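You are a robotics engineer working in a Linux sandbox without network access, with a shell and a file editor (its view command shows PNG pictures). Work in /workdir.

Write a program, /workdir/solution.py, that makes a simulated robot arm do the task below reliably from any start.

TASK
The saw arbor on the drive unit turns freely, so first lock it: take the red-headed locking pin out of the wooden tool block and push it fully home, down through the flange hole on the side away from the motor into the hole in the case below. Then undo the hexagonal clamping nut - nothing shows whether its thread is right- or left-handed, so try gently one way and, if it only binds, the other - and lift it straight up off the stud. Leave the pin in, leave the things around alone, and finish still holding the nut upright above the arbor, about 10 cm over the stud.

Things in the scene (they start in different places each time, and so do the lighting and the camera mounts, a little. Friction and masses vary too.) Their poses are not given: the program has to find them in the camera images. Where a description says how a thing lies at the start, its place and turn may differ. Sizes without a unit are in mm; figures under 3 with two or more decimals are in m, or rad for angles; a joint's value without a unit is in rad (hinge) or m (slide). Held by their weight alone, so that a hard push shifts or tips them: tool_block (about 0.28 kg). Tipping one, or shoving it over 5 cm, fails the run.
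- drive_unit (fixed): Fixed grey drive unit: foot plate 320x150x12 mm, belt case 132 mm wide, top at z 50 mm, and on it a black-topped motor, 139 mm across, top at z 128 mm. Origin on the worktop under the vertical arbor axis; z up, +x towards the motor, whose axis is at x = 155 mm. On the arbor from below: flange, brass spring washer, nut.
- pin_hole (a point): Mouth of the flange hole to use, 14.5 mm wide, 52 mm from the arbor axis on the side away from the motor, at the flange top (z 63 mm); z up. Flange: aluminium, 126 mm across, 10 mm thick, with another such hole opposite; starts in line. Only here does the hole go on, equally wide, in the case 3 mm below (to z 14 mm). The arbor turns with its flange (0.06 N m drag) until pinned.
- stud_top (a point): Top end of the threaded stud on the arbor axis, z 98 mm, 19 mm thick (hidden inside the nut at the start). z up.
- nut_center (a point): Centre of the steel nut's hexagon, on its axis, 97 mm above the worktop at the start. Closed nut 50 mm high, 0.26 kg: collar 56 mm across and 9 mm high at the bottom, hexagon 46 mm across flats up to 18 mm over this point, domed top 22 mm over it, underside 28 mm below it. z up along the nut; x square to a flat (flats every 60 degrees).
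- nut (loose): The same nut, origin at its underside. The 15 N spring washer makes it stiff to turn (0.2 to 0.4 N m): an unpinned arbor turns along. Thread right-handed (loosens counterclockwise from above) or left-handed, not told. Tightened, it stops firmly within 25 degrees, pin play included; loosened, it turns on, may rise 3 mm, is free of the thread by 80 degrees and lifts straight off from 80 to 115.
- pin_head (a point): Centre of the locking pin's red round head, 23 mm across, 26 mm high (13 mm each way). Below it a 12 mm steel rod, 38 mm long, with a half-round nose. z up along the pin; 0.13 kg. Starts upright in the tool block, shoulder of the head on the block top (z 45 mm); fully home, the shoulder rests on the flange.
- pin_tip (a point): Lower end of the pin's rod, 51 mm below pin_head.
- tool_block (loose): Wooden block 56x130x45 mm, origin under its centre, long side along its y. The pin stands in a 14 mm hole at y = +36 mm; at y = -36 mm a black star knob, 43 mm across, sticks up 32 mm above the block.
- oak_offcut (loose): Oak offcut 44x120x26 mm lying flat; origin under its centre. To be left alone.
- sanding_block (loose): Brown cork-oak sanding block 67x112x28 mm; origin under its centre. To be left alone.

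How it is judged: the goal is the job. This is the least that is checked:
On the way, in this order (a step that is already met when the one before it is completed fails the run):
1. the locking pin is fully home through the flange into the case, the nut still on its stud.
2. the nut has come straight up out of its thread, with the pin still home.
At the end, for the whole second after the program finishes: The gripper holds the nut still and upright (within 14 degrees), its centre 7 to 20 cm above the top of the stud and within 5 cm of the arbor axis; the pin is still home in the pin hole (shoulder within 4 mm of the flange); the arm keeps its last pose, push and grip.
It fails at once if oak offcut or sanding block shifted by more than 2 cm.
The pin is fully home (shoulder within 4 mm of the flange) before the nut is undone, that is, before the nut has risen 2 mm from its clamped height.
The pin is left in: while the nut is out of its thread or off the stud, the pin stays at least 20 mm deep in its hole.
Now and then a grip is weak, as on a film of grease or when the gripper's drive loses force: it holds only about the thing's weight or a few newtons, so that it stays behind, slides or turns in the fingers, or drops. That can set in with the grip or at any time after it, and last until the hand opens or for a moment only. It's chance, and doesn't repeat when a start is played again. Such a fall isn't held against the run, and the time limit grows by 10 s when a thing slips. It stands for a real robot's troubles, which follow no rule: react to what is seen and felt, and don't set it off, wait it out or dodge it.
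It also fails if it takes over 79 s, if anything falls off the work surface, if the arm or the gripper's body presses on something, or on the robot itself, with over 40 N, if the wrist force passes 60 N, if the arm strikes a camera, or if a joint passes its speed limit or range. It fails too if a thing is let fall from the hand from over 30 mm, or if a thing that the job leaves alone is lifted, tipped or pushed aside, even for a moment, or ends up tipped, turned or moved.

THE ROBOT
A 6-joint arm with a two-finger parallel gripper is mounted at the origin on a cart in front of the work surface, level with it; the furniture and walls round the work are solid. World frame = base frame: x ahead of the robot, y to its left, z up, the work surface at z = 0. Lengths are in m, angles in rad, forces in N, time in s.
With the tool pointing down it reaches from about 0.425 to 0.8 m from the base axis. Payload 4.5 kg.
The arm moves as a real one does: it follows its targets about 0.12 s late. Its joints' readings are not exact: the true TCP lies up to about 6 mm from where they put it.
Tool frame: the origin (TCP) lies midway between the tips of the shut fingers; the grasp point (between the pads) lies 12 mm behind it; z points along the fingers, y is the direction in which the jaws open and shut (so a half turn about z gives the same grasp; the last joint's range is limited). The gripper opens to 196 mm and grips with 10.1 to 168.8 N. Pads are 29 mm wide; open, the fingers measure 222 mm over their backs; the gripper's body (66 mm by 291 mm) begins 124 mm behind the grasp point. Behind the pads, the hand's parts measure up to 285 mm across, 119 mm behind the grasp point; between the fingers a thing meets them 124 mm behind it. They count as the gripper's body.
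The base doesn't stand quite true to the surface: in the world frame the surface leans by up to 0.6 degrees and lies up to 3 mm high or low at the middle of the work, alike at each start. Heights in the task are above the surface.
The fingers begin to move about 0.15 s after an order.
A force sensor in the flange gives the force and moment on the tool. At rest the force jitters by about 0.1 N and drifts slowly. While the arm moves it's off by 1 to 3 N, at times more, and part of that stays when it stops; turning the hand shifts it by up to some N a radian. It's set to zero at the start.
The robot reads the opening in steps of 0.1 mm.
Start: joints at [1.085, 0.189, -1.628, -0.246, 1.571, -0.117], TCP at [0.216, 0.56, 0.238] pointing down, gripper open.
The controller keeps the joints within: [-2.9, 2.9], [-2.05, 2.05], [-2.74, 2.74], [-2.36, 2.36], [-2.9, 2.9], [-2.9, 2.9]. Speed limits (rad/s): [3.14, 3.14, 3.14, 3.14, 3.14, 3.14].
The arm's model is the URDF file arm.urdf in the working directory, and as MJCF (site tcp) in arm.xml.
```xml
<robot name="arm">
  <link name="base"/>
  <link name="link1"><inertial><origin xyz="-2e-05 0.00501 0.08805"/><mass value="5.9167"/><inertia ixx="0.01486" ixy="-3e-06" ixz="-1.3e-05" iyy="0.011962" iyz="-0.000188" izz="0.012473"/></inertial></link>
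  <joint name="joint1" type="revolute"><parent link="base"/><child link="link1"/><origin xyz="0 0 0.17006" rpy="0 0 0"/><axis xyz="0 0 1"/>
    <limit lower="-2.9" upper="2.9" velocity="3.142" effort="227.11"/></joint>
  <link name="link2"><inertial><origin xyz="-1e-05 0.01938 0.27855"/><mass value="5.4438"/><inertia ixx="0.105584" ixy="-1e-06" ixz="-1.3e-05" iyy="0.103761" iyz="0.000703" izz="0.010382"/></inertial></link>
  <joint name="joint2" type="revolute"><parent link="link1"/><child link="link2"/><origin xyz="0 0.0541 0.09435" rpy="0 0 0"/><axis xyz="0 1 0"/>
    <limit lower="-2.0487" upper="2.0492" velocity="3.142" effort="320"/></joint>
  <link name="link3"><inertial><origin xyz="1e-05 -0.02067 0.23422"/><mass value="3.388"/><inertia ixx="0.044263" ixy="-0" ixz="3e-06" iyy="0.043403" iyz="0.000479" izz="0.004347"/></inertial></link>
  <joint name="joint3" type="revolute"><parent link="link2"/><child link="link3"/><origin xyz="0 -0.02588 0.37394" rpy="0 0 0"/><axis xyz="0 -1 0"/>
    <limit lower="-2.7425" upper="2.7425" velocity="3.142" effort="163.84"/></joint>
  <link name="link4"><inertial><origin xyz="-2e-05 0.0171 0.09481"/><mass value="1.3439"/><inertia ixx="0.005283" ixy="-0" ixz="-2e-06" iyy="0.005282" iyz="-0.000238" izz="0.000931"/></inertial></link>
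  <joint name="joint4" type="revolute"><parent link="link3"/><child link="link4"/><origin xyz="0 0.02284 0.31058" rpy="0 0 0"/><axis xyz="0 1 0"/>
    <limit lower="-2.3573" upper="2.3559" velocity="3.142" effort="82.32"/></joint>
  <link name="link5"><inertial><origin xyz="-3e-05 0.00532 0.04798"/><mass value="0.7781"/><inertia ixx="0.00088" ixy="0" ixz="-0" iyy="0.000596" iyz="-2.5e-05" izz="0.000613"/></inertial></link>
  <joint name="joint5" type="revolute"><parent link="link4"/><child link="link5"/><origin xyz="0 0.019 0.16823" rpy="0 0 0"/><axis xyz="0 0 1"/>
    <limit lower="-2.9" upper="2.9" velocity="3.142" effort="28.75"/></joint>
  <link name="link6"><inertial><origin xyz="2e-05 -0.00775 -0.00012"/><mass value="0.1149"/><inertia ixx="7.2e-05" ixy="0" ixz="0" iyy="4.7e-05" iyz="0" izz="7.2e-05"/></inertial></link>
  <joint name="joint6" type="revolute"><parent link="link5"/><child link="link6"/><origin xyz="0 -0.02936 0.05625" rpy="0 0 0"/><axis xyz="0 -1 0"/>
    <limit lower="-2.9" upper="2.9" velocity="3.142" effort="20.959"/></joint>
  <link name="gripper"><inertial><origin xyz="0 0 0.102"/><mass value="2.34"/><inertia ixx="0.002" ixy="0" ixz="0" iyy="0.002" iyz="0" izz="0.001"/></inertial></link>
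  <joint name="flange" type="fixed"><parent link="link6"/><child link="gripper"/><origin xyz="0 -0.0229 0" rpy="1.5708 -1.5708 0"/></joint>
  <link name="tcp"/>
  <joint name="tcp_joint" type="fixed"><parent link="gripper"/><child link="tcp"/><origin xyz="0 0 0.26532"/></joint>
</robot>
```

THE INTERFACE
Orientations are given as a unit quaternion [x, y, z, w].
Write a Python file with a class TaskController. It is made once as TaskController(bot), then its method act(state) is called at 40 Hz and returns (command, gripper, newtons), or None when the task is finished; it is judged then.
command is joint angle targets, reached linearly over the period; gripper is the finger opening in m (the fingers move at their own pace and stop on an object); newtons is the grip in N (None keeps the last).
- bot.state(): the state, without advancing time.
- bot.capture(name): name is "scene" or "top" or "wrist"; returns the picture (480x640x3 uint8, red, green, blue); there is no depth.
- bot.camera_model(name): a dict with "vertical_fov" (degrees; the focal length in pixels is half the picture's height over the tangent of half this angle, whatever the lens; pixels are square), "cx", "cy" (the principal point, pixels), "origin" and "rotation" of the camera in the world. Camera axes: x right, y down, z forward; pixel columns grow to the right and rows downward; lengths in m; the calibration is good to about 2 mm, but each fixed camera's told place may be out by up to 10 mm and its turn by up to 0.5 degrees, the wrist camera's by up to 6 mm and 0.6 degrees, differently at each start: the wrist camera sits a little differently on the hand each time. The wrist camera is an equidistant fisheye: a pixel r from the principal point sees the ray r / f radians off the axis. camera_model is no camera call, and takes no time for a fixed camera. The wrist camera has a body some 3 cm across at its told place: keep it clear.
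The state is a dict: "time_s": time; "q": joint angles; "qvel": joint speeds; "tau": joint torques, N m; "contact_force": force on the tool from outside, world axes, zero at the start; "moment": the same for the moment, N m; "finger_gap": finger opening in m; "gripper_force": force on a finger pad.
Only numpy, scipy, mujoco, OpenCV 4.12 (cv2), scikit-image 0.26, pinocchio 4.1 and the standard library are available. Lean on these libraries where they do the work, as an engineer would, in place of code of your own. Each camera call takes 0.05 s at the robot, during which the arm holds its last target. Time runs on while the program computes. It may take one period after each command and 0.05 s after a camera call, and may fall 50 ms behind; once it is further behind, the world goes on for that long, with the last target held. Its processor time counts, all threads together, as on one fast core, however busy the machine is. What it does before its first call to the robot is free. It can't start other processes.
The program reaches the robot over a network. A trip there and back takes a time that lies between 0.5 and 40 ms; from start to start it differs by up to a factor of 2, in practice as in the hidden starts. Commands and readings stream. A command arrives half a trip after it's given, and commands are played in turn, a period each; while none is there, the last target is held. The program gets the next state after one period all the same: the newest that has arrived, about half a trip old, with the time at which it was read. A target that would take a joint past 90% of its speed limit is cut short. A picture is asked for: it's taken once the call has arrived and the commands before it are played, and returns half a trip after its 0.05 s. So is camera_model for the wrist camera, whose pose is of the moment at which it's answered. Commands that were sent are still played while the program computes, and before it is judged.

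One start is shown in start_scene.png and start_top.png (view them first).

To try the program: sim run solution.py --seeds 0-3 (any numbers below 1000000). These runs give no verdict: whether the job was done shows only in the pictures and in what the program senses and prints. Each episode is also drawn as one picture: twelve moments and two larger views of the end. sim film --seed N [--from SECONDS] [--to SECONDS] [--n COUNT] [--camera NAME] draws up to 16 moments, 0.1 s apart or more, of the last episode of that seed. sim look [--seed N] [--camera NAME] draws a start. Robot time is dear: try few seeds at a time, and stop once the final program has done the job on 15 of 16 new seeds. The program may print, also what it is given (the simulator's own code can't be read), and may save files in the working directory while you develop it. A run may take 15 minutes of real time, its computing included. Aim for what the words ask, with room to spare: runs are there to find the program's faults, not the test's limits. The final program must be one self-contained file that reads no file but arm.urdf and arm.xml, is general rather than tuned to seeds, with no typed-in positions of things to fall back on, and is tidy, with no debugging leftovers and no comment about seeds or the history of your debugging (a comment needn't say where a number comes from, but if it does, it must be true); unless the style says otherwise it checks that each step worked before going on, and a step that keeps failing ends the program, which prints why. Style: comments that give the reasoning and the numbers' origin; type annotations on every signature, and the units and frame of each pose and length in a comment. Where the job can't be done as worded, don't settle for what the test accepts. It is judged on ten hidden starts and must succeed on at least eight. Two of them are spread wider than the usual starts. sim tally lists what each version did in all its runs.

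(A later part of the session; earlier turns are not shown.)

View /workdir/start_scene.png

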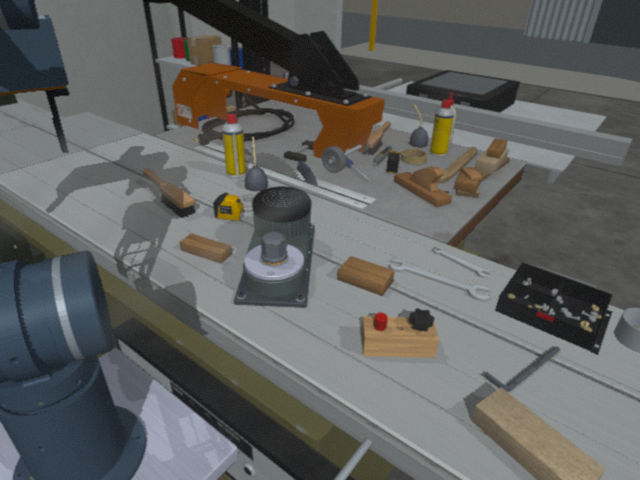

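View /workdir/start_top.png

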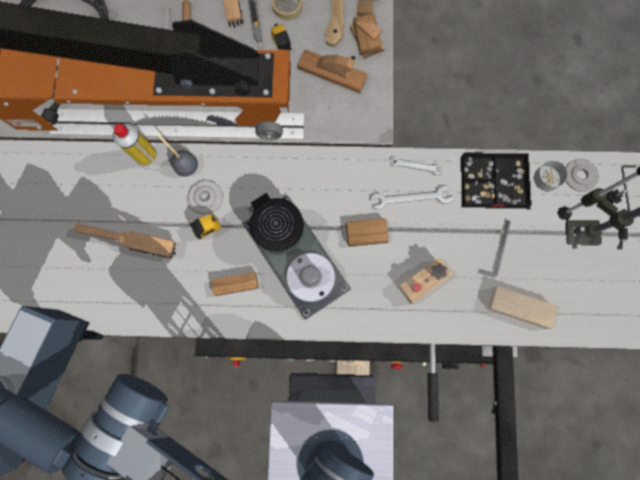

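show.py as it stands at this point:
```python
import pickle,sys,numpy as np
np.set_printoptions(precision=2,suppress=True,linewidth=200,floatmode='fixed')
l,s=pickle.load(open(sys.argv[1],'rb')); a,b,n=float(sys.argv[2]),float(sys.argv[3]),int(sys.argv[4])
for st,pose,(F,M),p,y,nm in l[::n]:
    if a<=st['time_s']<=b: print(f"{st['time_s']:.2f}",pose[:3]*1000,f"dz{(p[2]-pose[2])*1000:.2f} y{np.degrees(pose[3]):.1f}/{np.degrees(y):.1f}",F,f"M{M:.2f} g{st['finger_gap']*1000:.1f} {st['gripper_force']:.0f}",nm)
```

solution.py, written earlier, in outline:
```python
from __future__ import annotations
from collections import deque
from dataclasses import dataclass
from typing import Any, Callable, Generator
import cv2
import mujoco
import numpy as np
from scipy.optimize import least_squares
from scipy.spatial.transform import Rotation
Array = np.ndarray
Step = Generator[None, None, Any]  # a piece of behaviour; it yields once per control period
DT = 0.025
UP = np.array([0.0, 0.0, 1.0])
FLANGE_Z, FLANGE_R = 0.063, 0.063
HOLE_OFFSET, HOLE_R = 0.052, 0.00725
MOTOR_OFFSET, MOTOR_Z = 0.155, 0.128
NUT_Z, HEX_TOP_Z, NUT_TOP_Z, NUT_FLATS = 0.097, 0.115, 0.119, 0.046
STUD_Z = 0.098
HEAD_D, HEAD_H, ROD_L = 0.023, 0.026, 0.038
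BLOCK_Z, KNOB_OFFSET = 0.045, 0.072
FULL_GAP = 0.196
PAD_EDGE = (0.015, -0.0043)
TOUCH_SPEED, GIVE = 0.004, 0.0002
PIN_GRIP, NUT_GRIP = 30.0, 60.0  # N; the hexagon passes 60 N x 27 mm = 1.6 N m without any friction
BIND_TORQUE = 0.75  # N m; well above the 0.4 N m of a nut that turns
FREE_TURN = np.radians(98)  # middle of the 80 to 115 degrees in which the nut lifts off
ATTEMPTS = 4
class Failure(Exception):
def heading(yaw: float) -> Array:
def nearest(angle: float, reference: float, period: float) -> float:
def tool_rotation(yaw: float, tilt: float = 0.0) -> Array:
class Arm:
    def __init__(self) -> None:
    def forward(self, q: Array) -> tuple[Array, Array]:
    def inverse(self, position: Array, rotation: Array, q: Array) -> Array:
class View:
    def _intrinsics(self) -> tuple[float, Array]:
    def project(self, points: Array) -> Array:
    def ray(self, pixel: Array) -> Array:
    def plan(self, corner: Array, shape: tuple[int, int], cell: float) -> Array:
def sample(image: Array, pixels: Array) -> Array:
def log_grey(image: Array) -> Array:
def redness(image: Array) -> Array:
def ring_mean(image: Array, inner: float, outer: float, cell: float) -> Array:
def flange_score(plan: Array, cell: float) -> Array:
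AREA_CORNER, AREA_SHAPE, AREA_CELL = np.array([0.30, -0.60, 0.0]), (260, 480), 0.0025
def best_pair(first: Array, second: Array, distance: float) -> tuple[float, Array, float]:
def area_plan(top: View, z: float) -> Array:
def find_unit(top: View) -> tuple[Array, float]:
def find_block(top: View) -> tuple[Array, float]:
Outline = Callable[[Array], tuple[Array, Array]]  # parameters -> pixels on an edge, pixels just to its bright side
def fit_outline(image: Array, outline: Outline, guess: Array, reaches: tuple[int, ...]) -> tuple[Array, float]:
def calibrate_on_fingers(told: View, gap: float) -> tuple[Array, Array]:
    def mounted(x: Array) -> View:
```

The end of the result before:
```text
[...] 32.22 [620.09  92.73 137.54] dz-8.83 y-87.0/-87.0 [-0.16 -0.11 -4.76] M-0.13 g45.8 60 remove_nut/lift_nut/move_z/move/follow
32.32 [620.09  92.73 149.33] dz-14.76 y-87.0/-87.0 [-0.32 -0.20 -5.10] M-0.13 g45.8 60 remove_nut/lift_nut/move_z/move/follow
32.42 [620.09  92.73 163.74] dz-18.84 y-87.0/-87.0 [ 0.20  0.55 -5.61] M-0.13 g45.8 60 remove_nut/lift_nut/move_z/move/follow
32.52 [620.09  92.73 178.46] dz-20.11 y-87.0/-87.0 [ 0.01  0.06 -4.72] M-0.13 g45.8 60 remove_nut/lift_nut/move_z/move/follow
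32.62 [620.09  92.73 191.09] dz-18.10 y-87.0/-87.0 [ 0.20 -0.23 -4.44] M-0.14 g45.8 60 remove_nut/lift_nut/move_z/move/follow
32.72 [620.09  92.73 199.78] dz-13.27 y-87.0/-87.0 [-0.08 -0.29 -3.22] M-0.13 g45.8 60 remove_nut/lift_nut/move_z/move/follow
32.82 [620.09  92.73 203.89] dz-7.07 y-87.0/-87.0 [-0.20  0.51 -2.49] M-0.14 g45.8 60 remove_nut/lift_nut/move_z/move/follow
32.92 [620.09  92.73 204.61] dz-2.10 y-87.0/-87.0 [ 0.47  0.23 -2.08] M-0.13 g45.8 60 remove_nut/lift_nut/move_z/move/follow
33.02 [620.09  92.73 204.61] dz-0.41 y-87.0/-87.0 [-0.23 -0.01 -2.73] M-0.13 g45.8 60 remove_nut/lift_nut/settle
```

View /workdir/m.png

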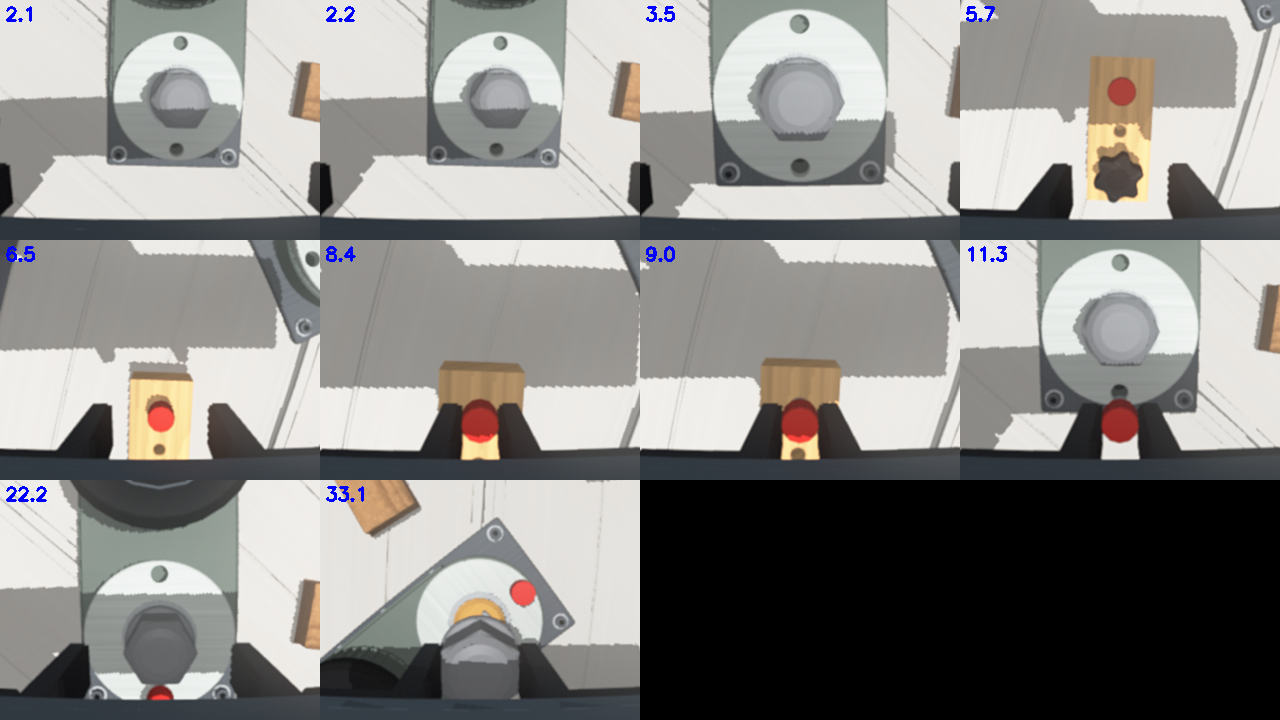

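```bash
cd /workdir; cp dev.py f1.py; cat >> f1.py <<'E'
class TaskController(TaskController):
    def insert_pin(s,held):
        above=s.hole(); k=0; n=int(18+(s.flange[0]*1e4)%25)
        for _ in s.swing(np.r_[above[:2],s.pose[2]],s.unit_yaw):
            k+=1
            if k==n: s.gap=.025
            yield
        print('drop tick',n,'of',k)
        yield from s.move([.35,.35,.25]); yield from s.settle()
        for i in range(3):
            s.fixed_view('top'); yield from s.wait(1.0)
        s.fixed_view('scene')
        raise Failure('test')
E
cp dev.py f2.py; cat >> f2.py <<'E'
class TaskController(TaskController):
    def lift_nut(s):
        yield from super().lift_nut()
        s.gap=.0475
        yield from s.wait(1.5)
        s.gap=.15
        yield from s.wait(1.0)
        s.hand_view()
        raise Failure('test')
E
sim run f1.py --seeds 3-6 | grep -v held;  sim run f2.py --seeds 7-9| grep -v held
```

```text
seed 3: ran (17.74 s, 0.1 s of it while the program computed)
  peaks (forces smoothed over 0.04 s; joint_speed as a share of its limit): {'wrist_N': 2.8, 'joint_speed': 0.65}
  printed:
      3.4 s  flange at [0.5023 0.0588 0.0589], yaw 27.9 degrees
      6.5 s  pin [ 0.5479 -0.2176  0.0583] expected [ 0.5525 -0.22    0.0539]
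      9.1 s  now [ 0.00340996  0.         -0.0057672 ]
    drop tick 40 of 60
     16.4 s  giving up: test
    d/r2183265.pkl
seed 4: ran (17.74 s, 0.1 s of it while the program computed)
  peaks (forces smoothed over 0.04 s; joint_speed as a share of its limit): {'wrist_N': 2.91, 'joint_speed': 0.47}
  printed:
      3.3 s  flange at [0.4894 0.0427 0.0581], yaw 11.0 degrees
      6.5 s  pin [ 0.4215 -0.1532  0.0613] expected [ 0.4125 -0.145   0.0531]
      9.0 s  now [ 0.00342139  0.         -0.00547706]
    drop tick 36 of 68
     16.4 s  giving up: test
    d/r2183294.pkl
seed 5: ran (17.57 s, 0.1 s of it while the program computed)
  peaks (forces smoothed over 0.04 s; joint_speed as a share of its limit): {'wrist_N': 3.01, 'joint_speed': 0.47}
  printed:
      3.4 s  flange at [0.4893 0.0417 0.0576], yaw 18.0 degrees
      6.4 s  pin [ 0.4693 -0.231   0.0593] expected [ 0.4675 -0.225   0.0526]
      8.9 s  now [ 0.00308514  0.         -0.00560465]
    drop tick 35 of 63
     16.2 s  giving up: test
    d/r2183297.pkl
seed 6: ran (4.55 s, 0.09 s of it while the program computed)
  peaks (forces smoothed over 0.04 s; joint_speed as a share of its limit): {'wrist_N': 3.2, 'joint_speed': 0.45}
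  printed:
      3.2 s  giving up: the wrist camera does not show the flange clearly
    d/r2183091.pkl
seed 3 drawn, picture: /workdir/pics/film_12_3.png
seed 4 drawn, picture: /workdir/pics/film_12_4.png
seed 5 drawn, picture: /workdir/pics/film_12_5.png
seed 6 drawn, picture: /workdir/pics/film_12_6.png
4 run
seed 7: ran (37.51 s, 0.09 s of it while the program computed)
  peaks (forces smoothed over 0.04 s; joint_speed as a share of its limit): {'wrist_N': 9.36, 'joint_speed': 0.69}
  printed:
      3.3 s  flange at [0.5554 0.1264 0.0587], yaw 14.9 degrees
      6.5 s  pin [ 0.6085 -0.156   0.0573] expected [ 0.61   -0.1475  0.0537]
      9.1 s  now [ 0.00332757  0.         -0.00515581]
     17.9 s  pin stopped 3.9 mm above home, moved [-0.05348005 -0.00239641]
     21.3 s  head top 0.6 mm above home
     22.5 s  flat 1.1 turned 0.0
     25.0 s  nut gap 0.045828
     26.7 s  the nut binds at 18 degrees
     33.6 s  done gap 0.045828 (array([ 0.56989194,  0.04608941, -3.05927916]), -0.036811242922242804)
     36.2 s  giving up: test
    d/r2183849.pkl
seed 8: ran (36.78 s, 0.1 s of it while the program computed)
  peaks (forces smoothed over 0.04 s; joint_speed as a share of its limit): {'wrist_N': 7.75, 'joint_speed': 0.46}
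  printed:
      3.4 s  flange at [0.5023 0.051  0.059 ], yaw 34.4 degrees
      6.7 s  pin [ 0.6352 -0.27    0.0582] expected [ 0.6325 -0.2675  0.054 ]
      9.4 s  now [ 0.00355571  0.         -0.00552777]
     17.9 s  pin stopped 5.5 mm above home, moved [-0.08900494  0.00566748]
     21.5 s  head top -0.0 mm above home
     22.6 s  flat 0.6 turned 0.0
     25.1 s  nut gap 0.045828
     32.9 s  done gap 0.045828 (array([ 0.37662538, -0.20169057, -3.11350105]), 0.13377671021785947)
     35.4 s  giving up: test
    d/r2183840.pkl
seed 9: ran (40.38 s, 0.09 s of it while the program computed)
  peaks (forces smoothed over 0.04 s; joint_speed as a share of its limit): {'wrist_N': 12.38, 'joint_speed': 0.7}
  printed:
      3.5 s  flange at [0.5813 0.0499 0.0582], yaw 34.8 degrees
      6.8 s  pin [ 0.4348 -0.271   0.0603] expected [ 0.4475 -0.2625  0.0532]
      9.4 s  now [ 0.00291753  0.         -0.00564749]
     18.3 s  pin stopped 8.5 mm above home, moved [-0.44700968 -0.09259575]
     21.7 s  head top 0.6 mm above home
     22.9 s  flat 0.2 turned 0.0
     25.4 s  nut gap 0.045828
     26.2 s  the nut slipped in the fingers
     27.4 s  flat 10.2 turned 10.0
     29.6 s  nut gap 0.045828
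     36.5 s  done gap 0.045828 (array([-0.18822854, -0.24521955, -2.84049604]), -0.07784407710257464)
     39.0 s  giving up: test
    d/r2183908.pkl
seed 7 drawn, picture: /workdir/pics/film_15_7.png
seed 8 drawn, picture: /workdir/pics/film_15_8.png
seed 9 drawn, picture: /workdir/pics/film_15_9.png
3 run
```

```bash
cd /workdir; python3 -c "
import pickle,cv2,numpy as np
rows=[]
for f in ['2183265','2183294','2183297']:
    l,s=pickle.load(open(f'd/r{f}.pkl','rb')); rows.append(np.hstack([cv2.resize(x[1][170:350,220:460,::-1],None,fx=2,fy=2) for x in (s[-4],s[-2])]+[s[-1][1][100:460,150:550,::-1]]))
cv2.imwrite('m0.png',np.vstack(rows))
im=[pickle.load(open(f'd/r{f}.pkl','rb'))[1][-1][1][:330,:,::-1] for f in ['2183849','2183840','2183908','2183091']]
cv2.imwrite('m1.png',np.vstack([np.hstack(im[:2]),np.hstack(im[2:])]))
"; python3 show.py d/r2183908.pkl 25.3 26.8 2; python3 show.py d/r2183840.pkl 25 30 8;python3 show.py d/r2183908.pkl 12.5 18.4 8
```

View /workdir/m0.png

View /workdir/m1.png

```text
25.31 [581.30  49.94  90.23] dz0.04 y5.0/5.0 [-0.88 -0.51  0.98] M0.01 g45.8 60 remove_nut/grip_nut/fingers
25.36 [581.30  49.94  90.23] dz0.04 y5.0/5.0 [-0.87 -0.62  1.11] M0.00 g45.8 60 remove_nut/grip_nut/fingers
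25.41 [581.30  49.93  90.24] dz0.03 y5.6/5.0 [-1.04 -0.40  0.93] M0.01 g45.8 60 remove_nut/turn_nut
25.46 [581.30  49.93  90.25] dz0.02 y6.1/5.0 [-0.95 -0.41  0.85] M-0.00 g45.8 60 remove_nut/turn_nut
25.51 [581.30  49.93  90.26] dz0.02 y6.7/5.3 [-0.70 -0.30  1.23] M-0.05 g45.8 60 remove_nut/turn_nut
25.56 [581.30  49.93  90.27] dz0.02 y7.3/5.8 [-0.45 -0.31  1.13] M-0.06 g45.8 60 remove_nut/turn_nut
25.61 [581.30  49.93  90.28] dz0.02 y7.9/6.3 [-0.41 -0.41  1.65] M-0.06 g45.8 60 remove_nut/turn_nut
25.66 [581.30  49.93  90.31] dz0.01 y8.4/6.8 [ 0.09 -0.00  2.09] M-0.06 g45.8 60 remove_nut/turn_nut
25.71 [581.30  49.93  90.33] dz-0.01 y9.0/7.4 [0.39 0.11 1.98] M-0.06 g45.8 60 remove_nut/turn_nut
25.76 [581.30  49.93  90.35] dz-0.03 y9.6/8.0 [ 0.31 -0.03  2.37] M-0.06 g45.8 60 remove_nut/turn_nut
25.81 [581.30  49.93  90.38] dz-0.05 y10.2/8.6 [-0.26  0.05  2.70] M-0.06 g45.8 60 remove_nut/turn_nut
25.86 [581.30  49.93  90.40] dz-0.07 y10.7/9.1 [-0.50  0.46  2.74] M-0.05 g45.8 60 remove_nut/turn_nut
25.91 [581.30  49.93  90.43] dz-0.10 y11.3/9.7 [-0.27  0.20  3.08] M-0.05 g45.8 60 remove_nut/turn_nut
25.96 [581.30  49.93  90.46] dz-0.13 y11.9/10.3 [-0.07  0.36  3.47] M-0.06 g45.8 60 remove_nut/turn_nut
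26.01 [581.30  49.93  90.50] dz-0.16 y12.4/10.9 [-0.06  0.48  4.07] M-0.05 g45.8 60 remove_nut/turn_nut
26.06 [581.30  49.93  90.55] dz-0.20 y13.0/11.4 [0.02 0.33 4.65] M-0.06 g45.8 60 remove_nut/turn_nut
26.11 [581.30  49.93  90.60] dz-0.24 y13.6/12.0 [0.11 0.16 4.97] M-0.06 g45.8 60 remove_nut/turn_nut
26.16 [581.30  49.93  90.65] dz-0.28 y14.2/12.6 [0.12 0.09 5.24] M-0.06 g45.8 60 remove_nut/turn_nut
26.21 [581.30  49.93  90.70] dz-0.36 y14.7/13.2 [0.06 0.15 4.83] M-0.05 g45.8 32 remove_nut/turn_nut
26.26 [581.30  49.93  90.70] dz-0.47 y14.7/13.7 [0.45 0.34 2.65] M-0.06 g46.0 24 remove_nut/fingers
26.31 [581.30  49.93  90.70] dz-0.56 y14.7/14.2 [0.84 0.61 2.23] M-0.05 g46.0 23 remove_nut/fingers
26.36 [581.30  49.93  90.70] dz-0.60 y14.7/14.5 [1.04 0.32 2.24] M-0.05 g46.0 23 remove_nut/fingers
26.41 [581.30  49.93  90.70] dz-0.71 y14.7/14.6 [0.44 0.22 1.22] M-0.04 g47.4 0 remove_nut/fingers
26.46 [581.30  49.93  90.70] dz-0.82 y14.7/14.7 [ 0.09  0.09 -0.39] M-0.00 g54.9 0 remove_nut/fingers
26.51 [581.30  49.93  90.70] dz-0.83 y14.7/14.7 [-0.00  0.25  0.05] M-0.00 g63.9 0 remove_nut/fingers
26.56 [581.30  49.93  90.70] dz-0.83 y14.7/14.7 [-0.11 -0.10  0.02] M-0.01 g67.8 0 remove_nut/fingers
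26.61 [581.30  49.93  90.70] dz-0.82 y14.7/14.7 [-0.17  0.20 -0.02] M-0.01 g69.3 0 remove_nut/fingers
26.66 [581.30  49.93  90.70] dz-0.79 y14.7/14.7 [ 0.14  0.25 -0.01] M-0.01 g69.7 0 remove_nut/fingers
26.71 [581.30  49.93  90.70] dz-0.69 y14.7/14.7 [ 0.17  0.02 -0.11] M-0.01 g69.9 0 remove_nut/fingers
26.76 [581.30  49.93  90.78] dz-0.64 y14.7/14.7 [-0.18  0.00 -0.32] M-0.01 g69.9 0 remove_nut/move_z/move/follow
25.01 [502.34  50.97  91.03] dz0.05 y5.0/5.0 [-0.40 -0.75  0.41] M0.02 g45.8 60 remove_nut/grip_nut/fingers
25.21 [502.34  50.97  91.04] dz0.04 y6.1/5.0 [-0.38 -0.72  0.33] M0.00 g45.8 60 remove_nut/turn_nut
25.41 [502.34  50.97  91.08] dz0.01 y8.4/6.8 [ 0.29 -0.16  1.41] M-0.06 g45.8 60 remove_nut/turn_nut
25.61 [502.34  50.97  91.16] dz-0.05 y10.7/9.1 [-0.21  0.27  2.71] M-0.05 g45.8 60 remove_nut/turn_nut
25.81 [502.34  50.97  91.30] dz-0.17 y13.0/11.4 [-0.15  0.17  4.38] M-0.05 g45.8 60 remove_nut/turn_nut
26.01 [502.34  50.97  91.52] dz-0.36 y15.3/13.7 [0.22 0.35 6.08] M-0.04 g45.8 60 remove_nut/turn_nut
26.21 [502.34  50.97  91.76] dz-0.55 y17.6/16.0 [0.10 0.43 5.87] M-0.04 g45.8 60 remove_nut/turn_nut
26.41 [502.34  50.97  91.96] dz-0.63 y19.9/18.3 [0.99 0.53 5.09] M-0.04 g45.8 60 remove_nut/turn_nut
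26.61 [502.35  50.97  92.11] dz-0.61 y22.2/20.6 [0.75 0.52 2.09] M-0.03 g45.8 60 remove_nut/turn_nut
26.81 [502.35  50.97  92.17] dz-0.53 y24.5/22.9 [0.09 0.75 1.19] M-0.03 g45.8 60 remove_nut/turn_nut
27.01 [502.35  50.97  92.19] dz-0.43 y26.8/25.2 [-0.51  0.20  0.26] M-0.03 g45.8 60 remove_nut/turn_nut
27.21 [502.35  50.97  92.18] dz-0.30 y29.1/27.5 [-0.21  0.01 -0.65] M-0.04 g45.8 60 remove_nut/turn_nut
27.41 [502.35  50.97  92.14] dz-0.16 y31.4/29.8 [ 0.33  0.15 -0.96] M-0.03 g45.8 60 remove_nut/turn_nut
27.61 [502.35  50.97  92.11] dz-0.06 y34.1/32.1 [-0.02  0.60 -0.44] M-0.02 g45.8 60 remove_nut/turn_nut
27.81 [502.35  50.97  92.11] dz0.06 y39.8/36.0 [0.01 0.77 0.49] M-0.02 g45.8 60 remove_nut/turn_nut
28.01 [502.35  50.97  92.17] dz0.20 y45.5/41.6 [-0.38  0.87  1.24] M-0.02 g45.8 60 remove_nut/turn_nut
28.21 [502.35  50.97  92.22] dz0.34 y51.3/47.3 [0.17 0.38 1.99] M-0.01 g45.8 60 remove_nut/turn_nut
28.41 [502.35  50.97  92.30] dz0.48 y57.0/53.0 [-0.00  0.76  1.86] M0.01 g45.8 60 remove_nut/turn_nut
28.61 [502.35  50.97  92.37] dz0.59 y62.7/58.7 [0.41 0.63 2.17] M0.02 g45.8 60 remove_nut/turn_nut
28.81 [502.35  50.98  92.47] dz0.67 y68.5/64.5 [-0.13  0.50  2.54] M0.02 g45.8 60 remove_nut/turn_nut
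29.01 [502.36  50.98  92.57] dz0.73 y74.2/70.2 [0.61 0.93 2.60] M0.04 g45.8 60 remove_nut/turn_nut
29.21 [502.36  50.98  92.66] dz0.77 y79.9/75.9 [0.25 1.22 2.10] M0.06 g45.8 60 remove_nut/turn_nut
29.41 [502.36  50.98  92.73] dz0.75 y85.6/81.7 [0.16 0.56 1.69] M0.06 g45.8 60 remove_nut/turn_nut
29.61 [502.36  50.98  92.80] dz0.68 y91.4/87.4 [0.15 0.66 1.68] M0.08 g45.8 60 remove_nut/turn_nut
29.81 [502.35  50.99  92.88] dz0.56 y97.1/93.1 [-0.96  0.81  1.92] M0.08 g45.8 60 remove_nut/turn_nut
12.56 [536.19  18.62 105.95] dz0.42 y34.8/34.8 [-0.07 -0.30 -1.00] M0.06 g22.1 30 lock_arbor/insert_pin/settle
12.76 [536.19  18.62 105.95] dz0.28 y34.8/34.8 [-0.10 -0.55 -0.84] M0.06 g22.1 30 lock_arbor/insert_pin/tare/wait
12.96 [536.19  18.62 105.35] dz0.60 y34.8/34.8 [0.16 0.08 0.35] M0.00 g22.1 30 lock_arbor/insert_pin/press
13.16 [536.19  18.62 104.55] dz0.57 y34.8/34.8 [-0.11  0.10  0.27] M0.00 g22.1 30 lock_arbor/insert_pin/press
13.36 [536.19  18.62 103.75] dz0.55 y34.8/34.8 [ 0.06 -0.18 -0.11] M0.01 g22.1 30 lock_arbor/insert_pin/press
13.56 [536.19  18.62 102.95] dz0.55 y34.8/34.8 [-0.09  0.14 -0.19] M0.01 g22.1 30 lock_arbor/insert_pin/press
13.76 [536.19  18.62 102.15] dz0.55 y34.8/34.8 [ 0.08  0.18 -0.42] M-0.00 g22.1 30 lock_arbor/insert_pin/press
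13.96 [536.19  18.62 101.35] dz0.55 y34.8/34.8 [ 0.04 -0.08 -0.32] M0.00 g22.1 30 lock_arbor/insert_pin/press
14.16 [536.19  18.62 100.55] dz0.55 y34.8/34.8 [ 0.04  0.29 -0.22] M-0.00 g22.1 30 lock_arbor/insert_pin/press
14.36 [536.19  18.62  99.75] dz0.55 y34.8/34.8 [ 0.58  0.25 -0.18] M-0.00 g22.1 30 lock_arbor/insert_pin/press
14.56 [536.19  18.62  98.95] dz0.55 y34.8/34.8 [ 0.44  0.18 -0.34] M-0.00 g22.1 30 lock_arbor/insert_pin/press
14.76 [536.19  18.62  98.15] dz0.55 y34.8/34.8 [ 0.40  0.17 -0.06] M-0.00 g22.1 30 lock_arbor/insert_pin/press
14.96 [536.19  18.62  96.15] dz1.54 y34.8/34.8 [0.44 0.30 0.02] M-0.00 g22.1 30 lock_arbor/insert_pin/press
15.16 [536.19  18.62  93.75] dz1.63 y34.8/34.8 [0.05 0.47 0.11] M-0.01 g22.1 30 lock_arbor/insert_pin/press
15.36 [536.19  18.62  91.35] dz1.64 y34.8/34.8 [ 0.26  0.45 -0.22] M-0.01 g22.1 30 lock_arbor/insert_pin/press
15.56 [536.19  18.62  88.95] dz1.65 y34.8/34.8 [0.04 0.43 0.05] M-0.00 g22.1 30 lock_arbor/insert_pin/press
15.76 [536.19  18.62  86.55] dz1.65 y34.8/34.8 [0.24 0.21 0.03] M-0.00 g22.1 30 lock_arbor/insert_pin/press
15.96 [536.19  18.62  84.15] dz1.66 y34.8/34.8 [0.27 0.46 0.19] M0.00 g22.1 30 lock_arbor/insert_pin/press
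16.16 [536.19  18.62  81.75] dz1.66 y34.8/34.8 [ 0.08  0.65 -0.21] M-0.01 g22.1 30 lock_arbor/insert_pin/press
16.36 [536.19  18.62  79.35] dz1.66 y34.8/34.8 [0.02 0.47 0.10] M-0.00 g22.1 30 lock_arbor/insert_pin/press
16.56 [536.19  18.62  76.95] dz1.66 y34.8/34.8 [-0.01  0.34 -0.23] M-0.01 g22.1 30 lock_arbor/insert_pin/press
16.76 [536.19  18.62  74.55] dz1.66 y34.8/34.8 [-0.28  0.13 -0.12] M-0.01 g22.1 30 lock_arbor/insert_pin/press
16.96 [536.19  18.62  72.15] dz1.66 y34.8/34.8 [ 0.10 -0.00 -0.44] M-0.00 g22.1 30 lock_arbor/insert_pin/press
17.16 [536.15  18.62  71.83] dz1.60 y34.8/34.8 [-2.80 -0.70 11.54] M0.01 g22.1 30 lock_arbor/insert_pin/press
17.36 [536.05  18.60  71.98] dz1.45 y34.8/34.8 [-3.51 -0.51 12.25] M0.02 g22.1 30 lock_arbor/insert_pin/press
17.56 [535.96  18.58  72.15] dz1.28 y34.8/34.8 [-3.07 -0.74 12.47] M0.01 g22.1 30 lock_arbor/insert_pin/press
17.76 [535.87  18.56  72.32] dz1.10 y34.8/34.8 [-3.03 -0.76 12.66] M0.02 g22.1 30 lock_arbor/insert_pin/press
17.96 [535.79  18.54  72.50] dz0.92 y34.8/34.8 [-2.95 -0.69 12.90] M0.01 g22.1 30 lock_arbor/insert_pin/press
18.16 [535.74  18.53  72.60] dz0.86 y34.8/34.8 [-0.88 -0.78  9.69] M0.01 g22.1 30 lock_arbor/insert_pin/press
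18.36 [535.74  18.53  73.96] dz-0.45 y34.8/34.8 [ 1.09 -0.23  7.37] M0.00 g22.1 30 lock_arbor/insert_pin/fingers
```

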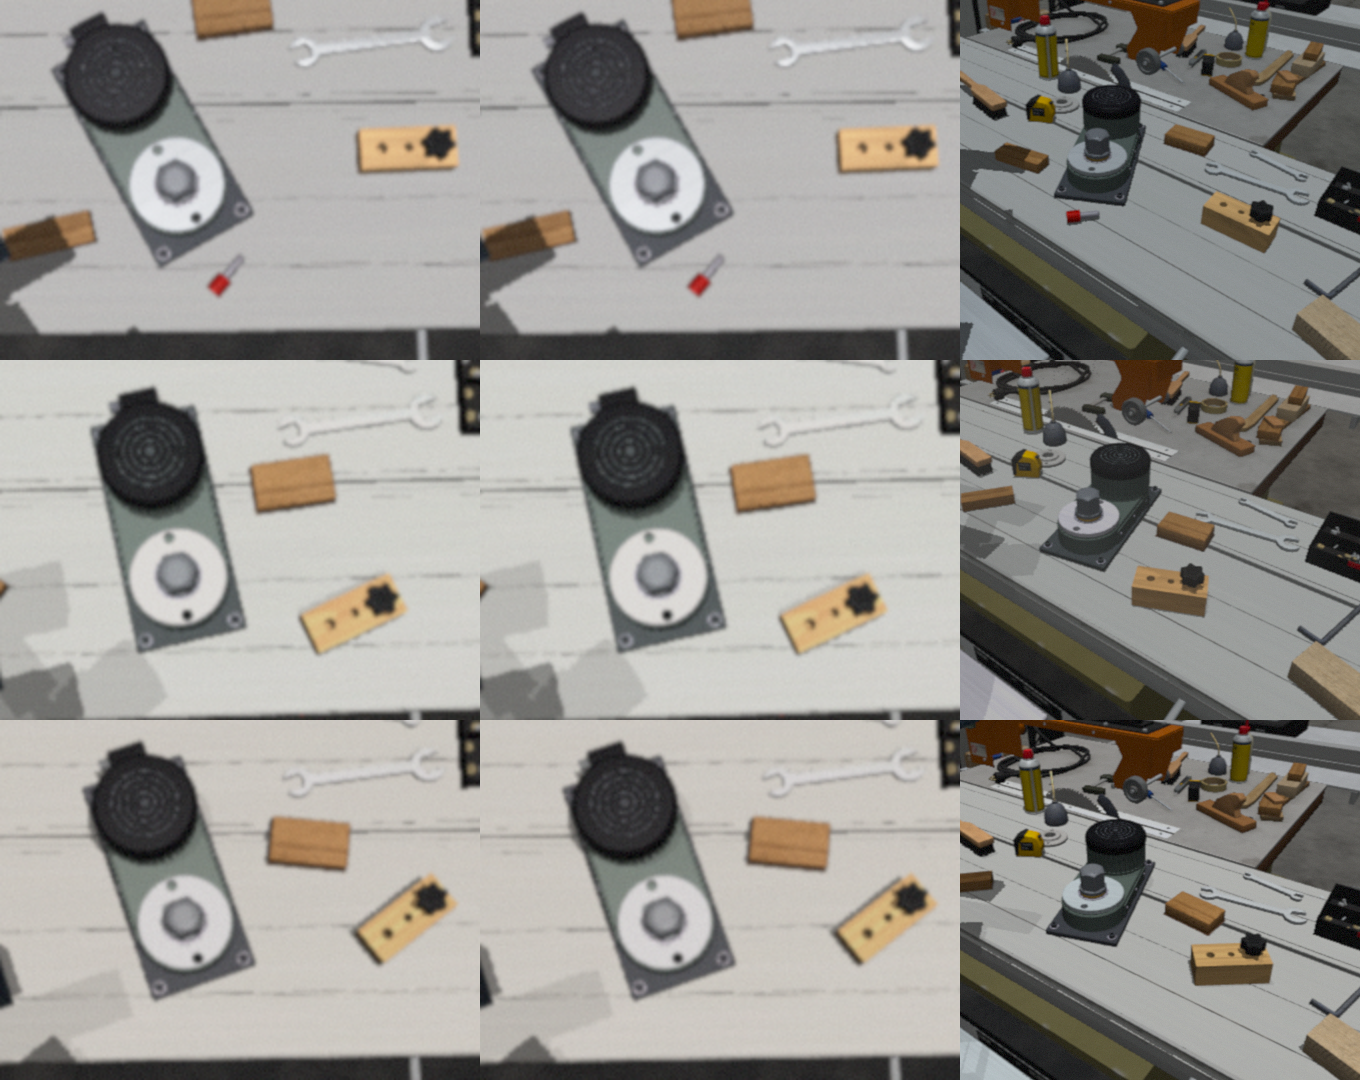

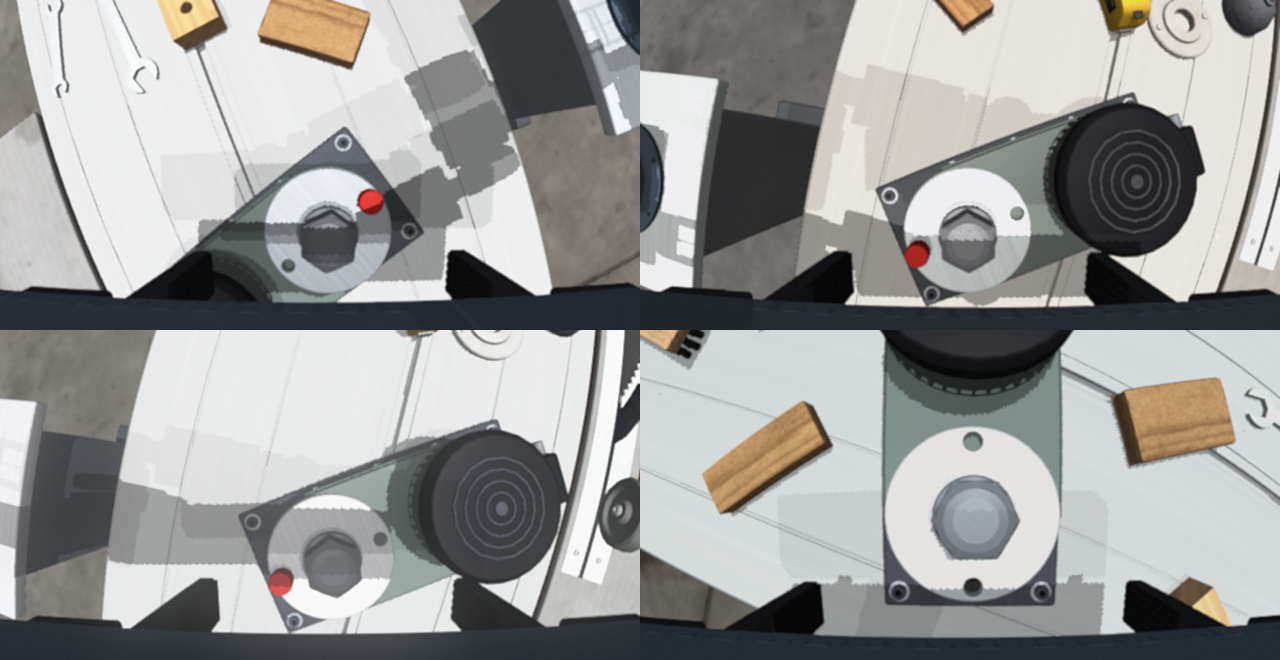

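```bash
cd /workdir; sim film --seed 4 --from 10.4 --to 12.6 --n 12 --camera scene; cat > t4.py <<'E'
from solution import *
import solution,pickle
l,s=pickle.load(open('d/r2183091.pkl','rb'));A=Arm()
o=solution.fit_outline
def f(im,ol,g,r):
    x=o(im,ol,g,r);print(g,x);return x
solution.fit_outline=f
for n,im,st,m,lens,fl,y in s[2:]:
    p,R=A.forward(st['q']);print(m[0],fl,y)
    try: fit_flange(View(im,lens,p+R@m[0],R@m[1],True),fl,y)
    except Failure as e: print(e)
E
python3 t4.py
```

```text
picture: /workdir/pics/part_0_4.png
[ 0.07184597 -0.00647669 -0.2436815 ] [0.4725 0.115  0.063 ] 0.3665191429188092
[0.4725     0.115      0.063      0.33161256] (array([0.47191603, 0.11538503, 0.05764919, 0.36790746]), 1.0)
[ 0.07184597 -0.00647669 -0.2436815 ] [0.47191603 0.11538503 0.05764919] 0.3679074636985438
[0.47291603 0.11538503 0.05764919 0.31554759] (array([0.47291603, 0.11538503, 0.05764919, 0.31554759]), 0.48)
the wrist camera does not show the flange clearly
```

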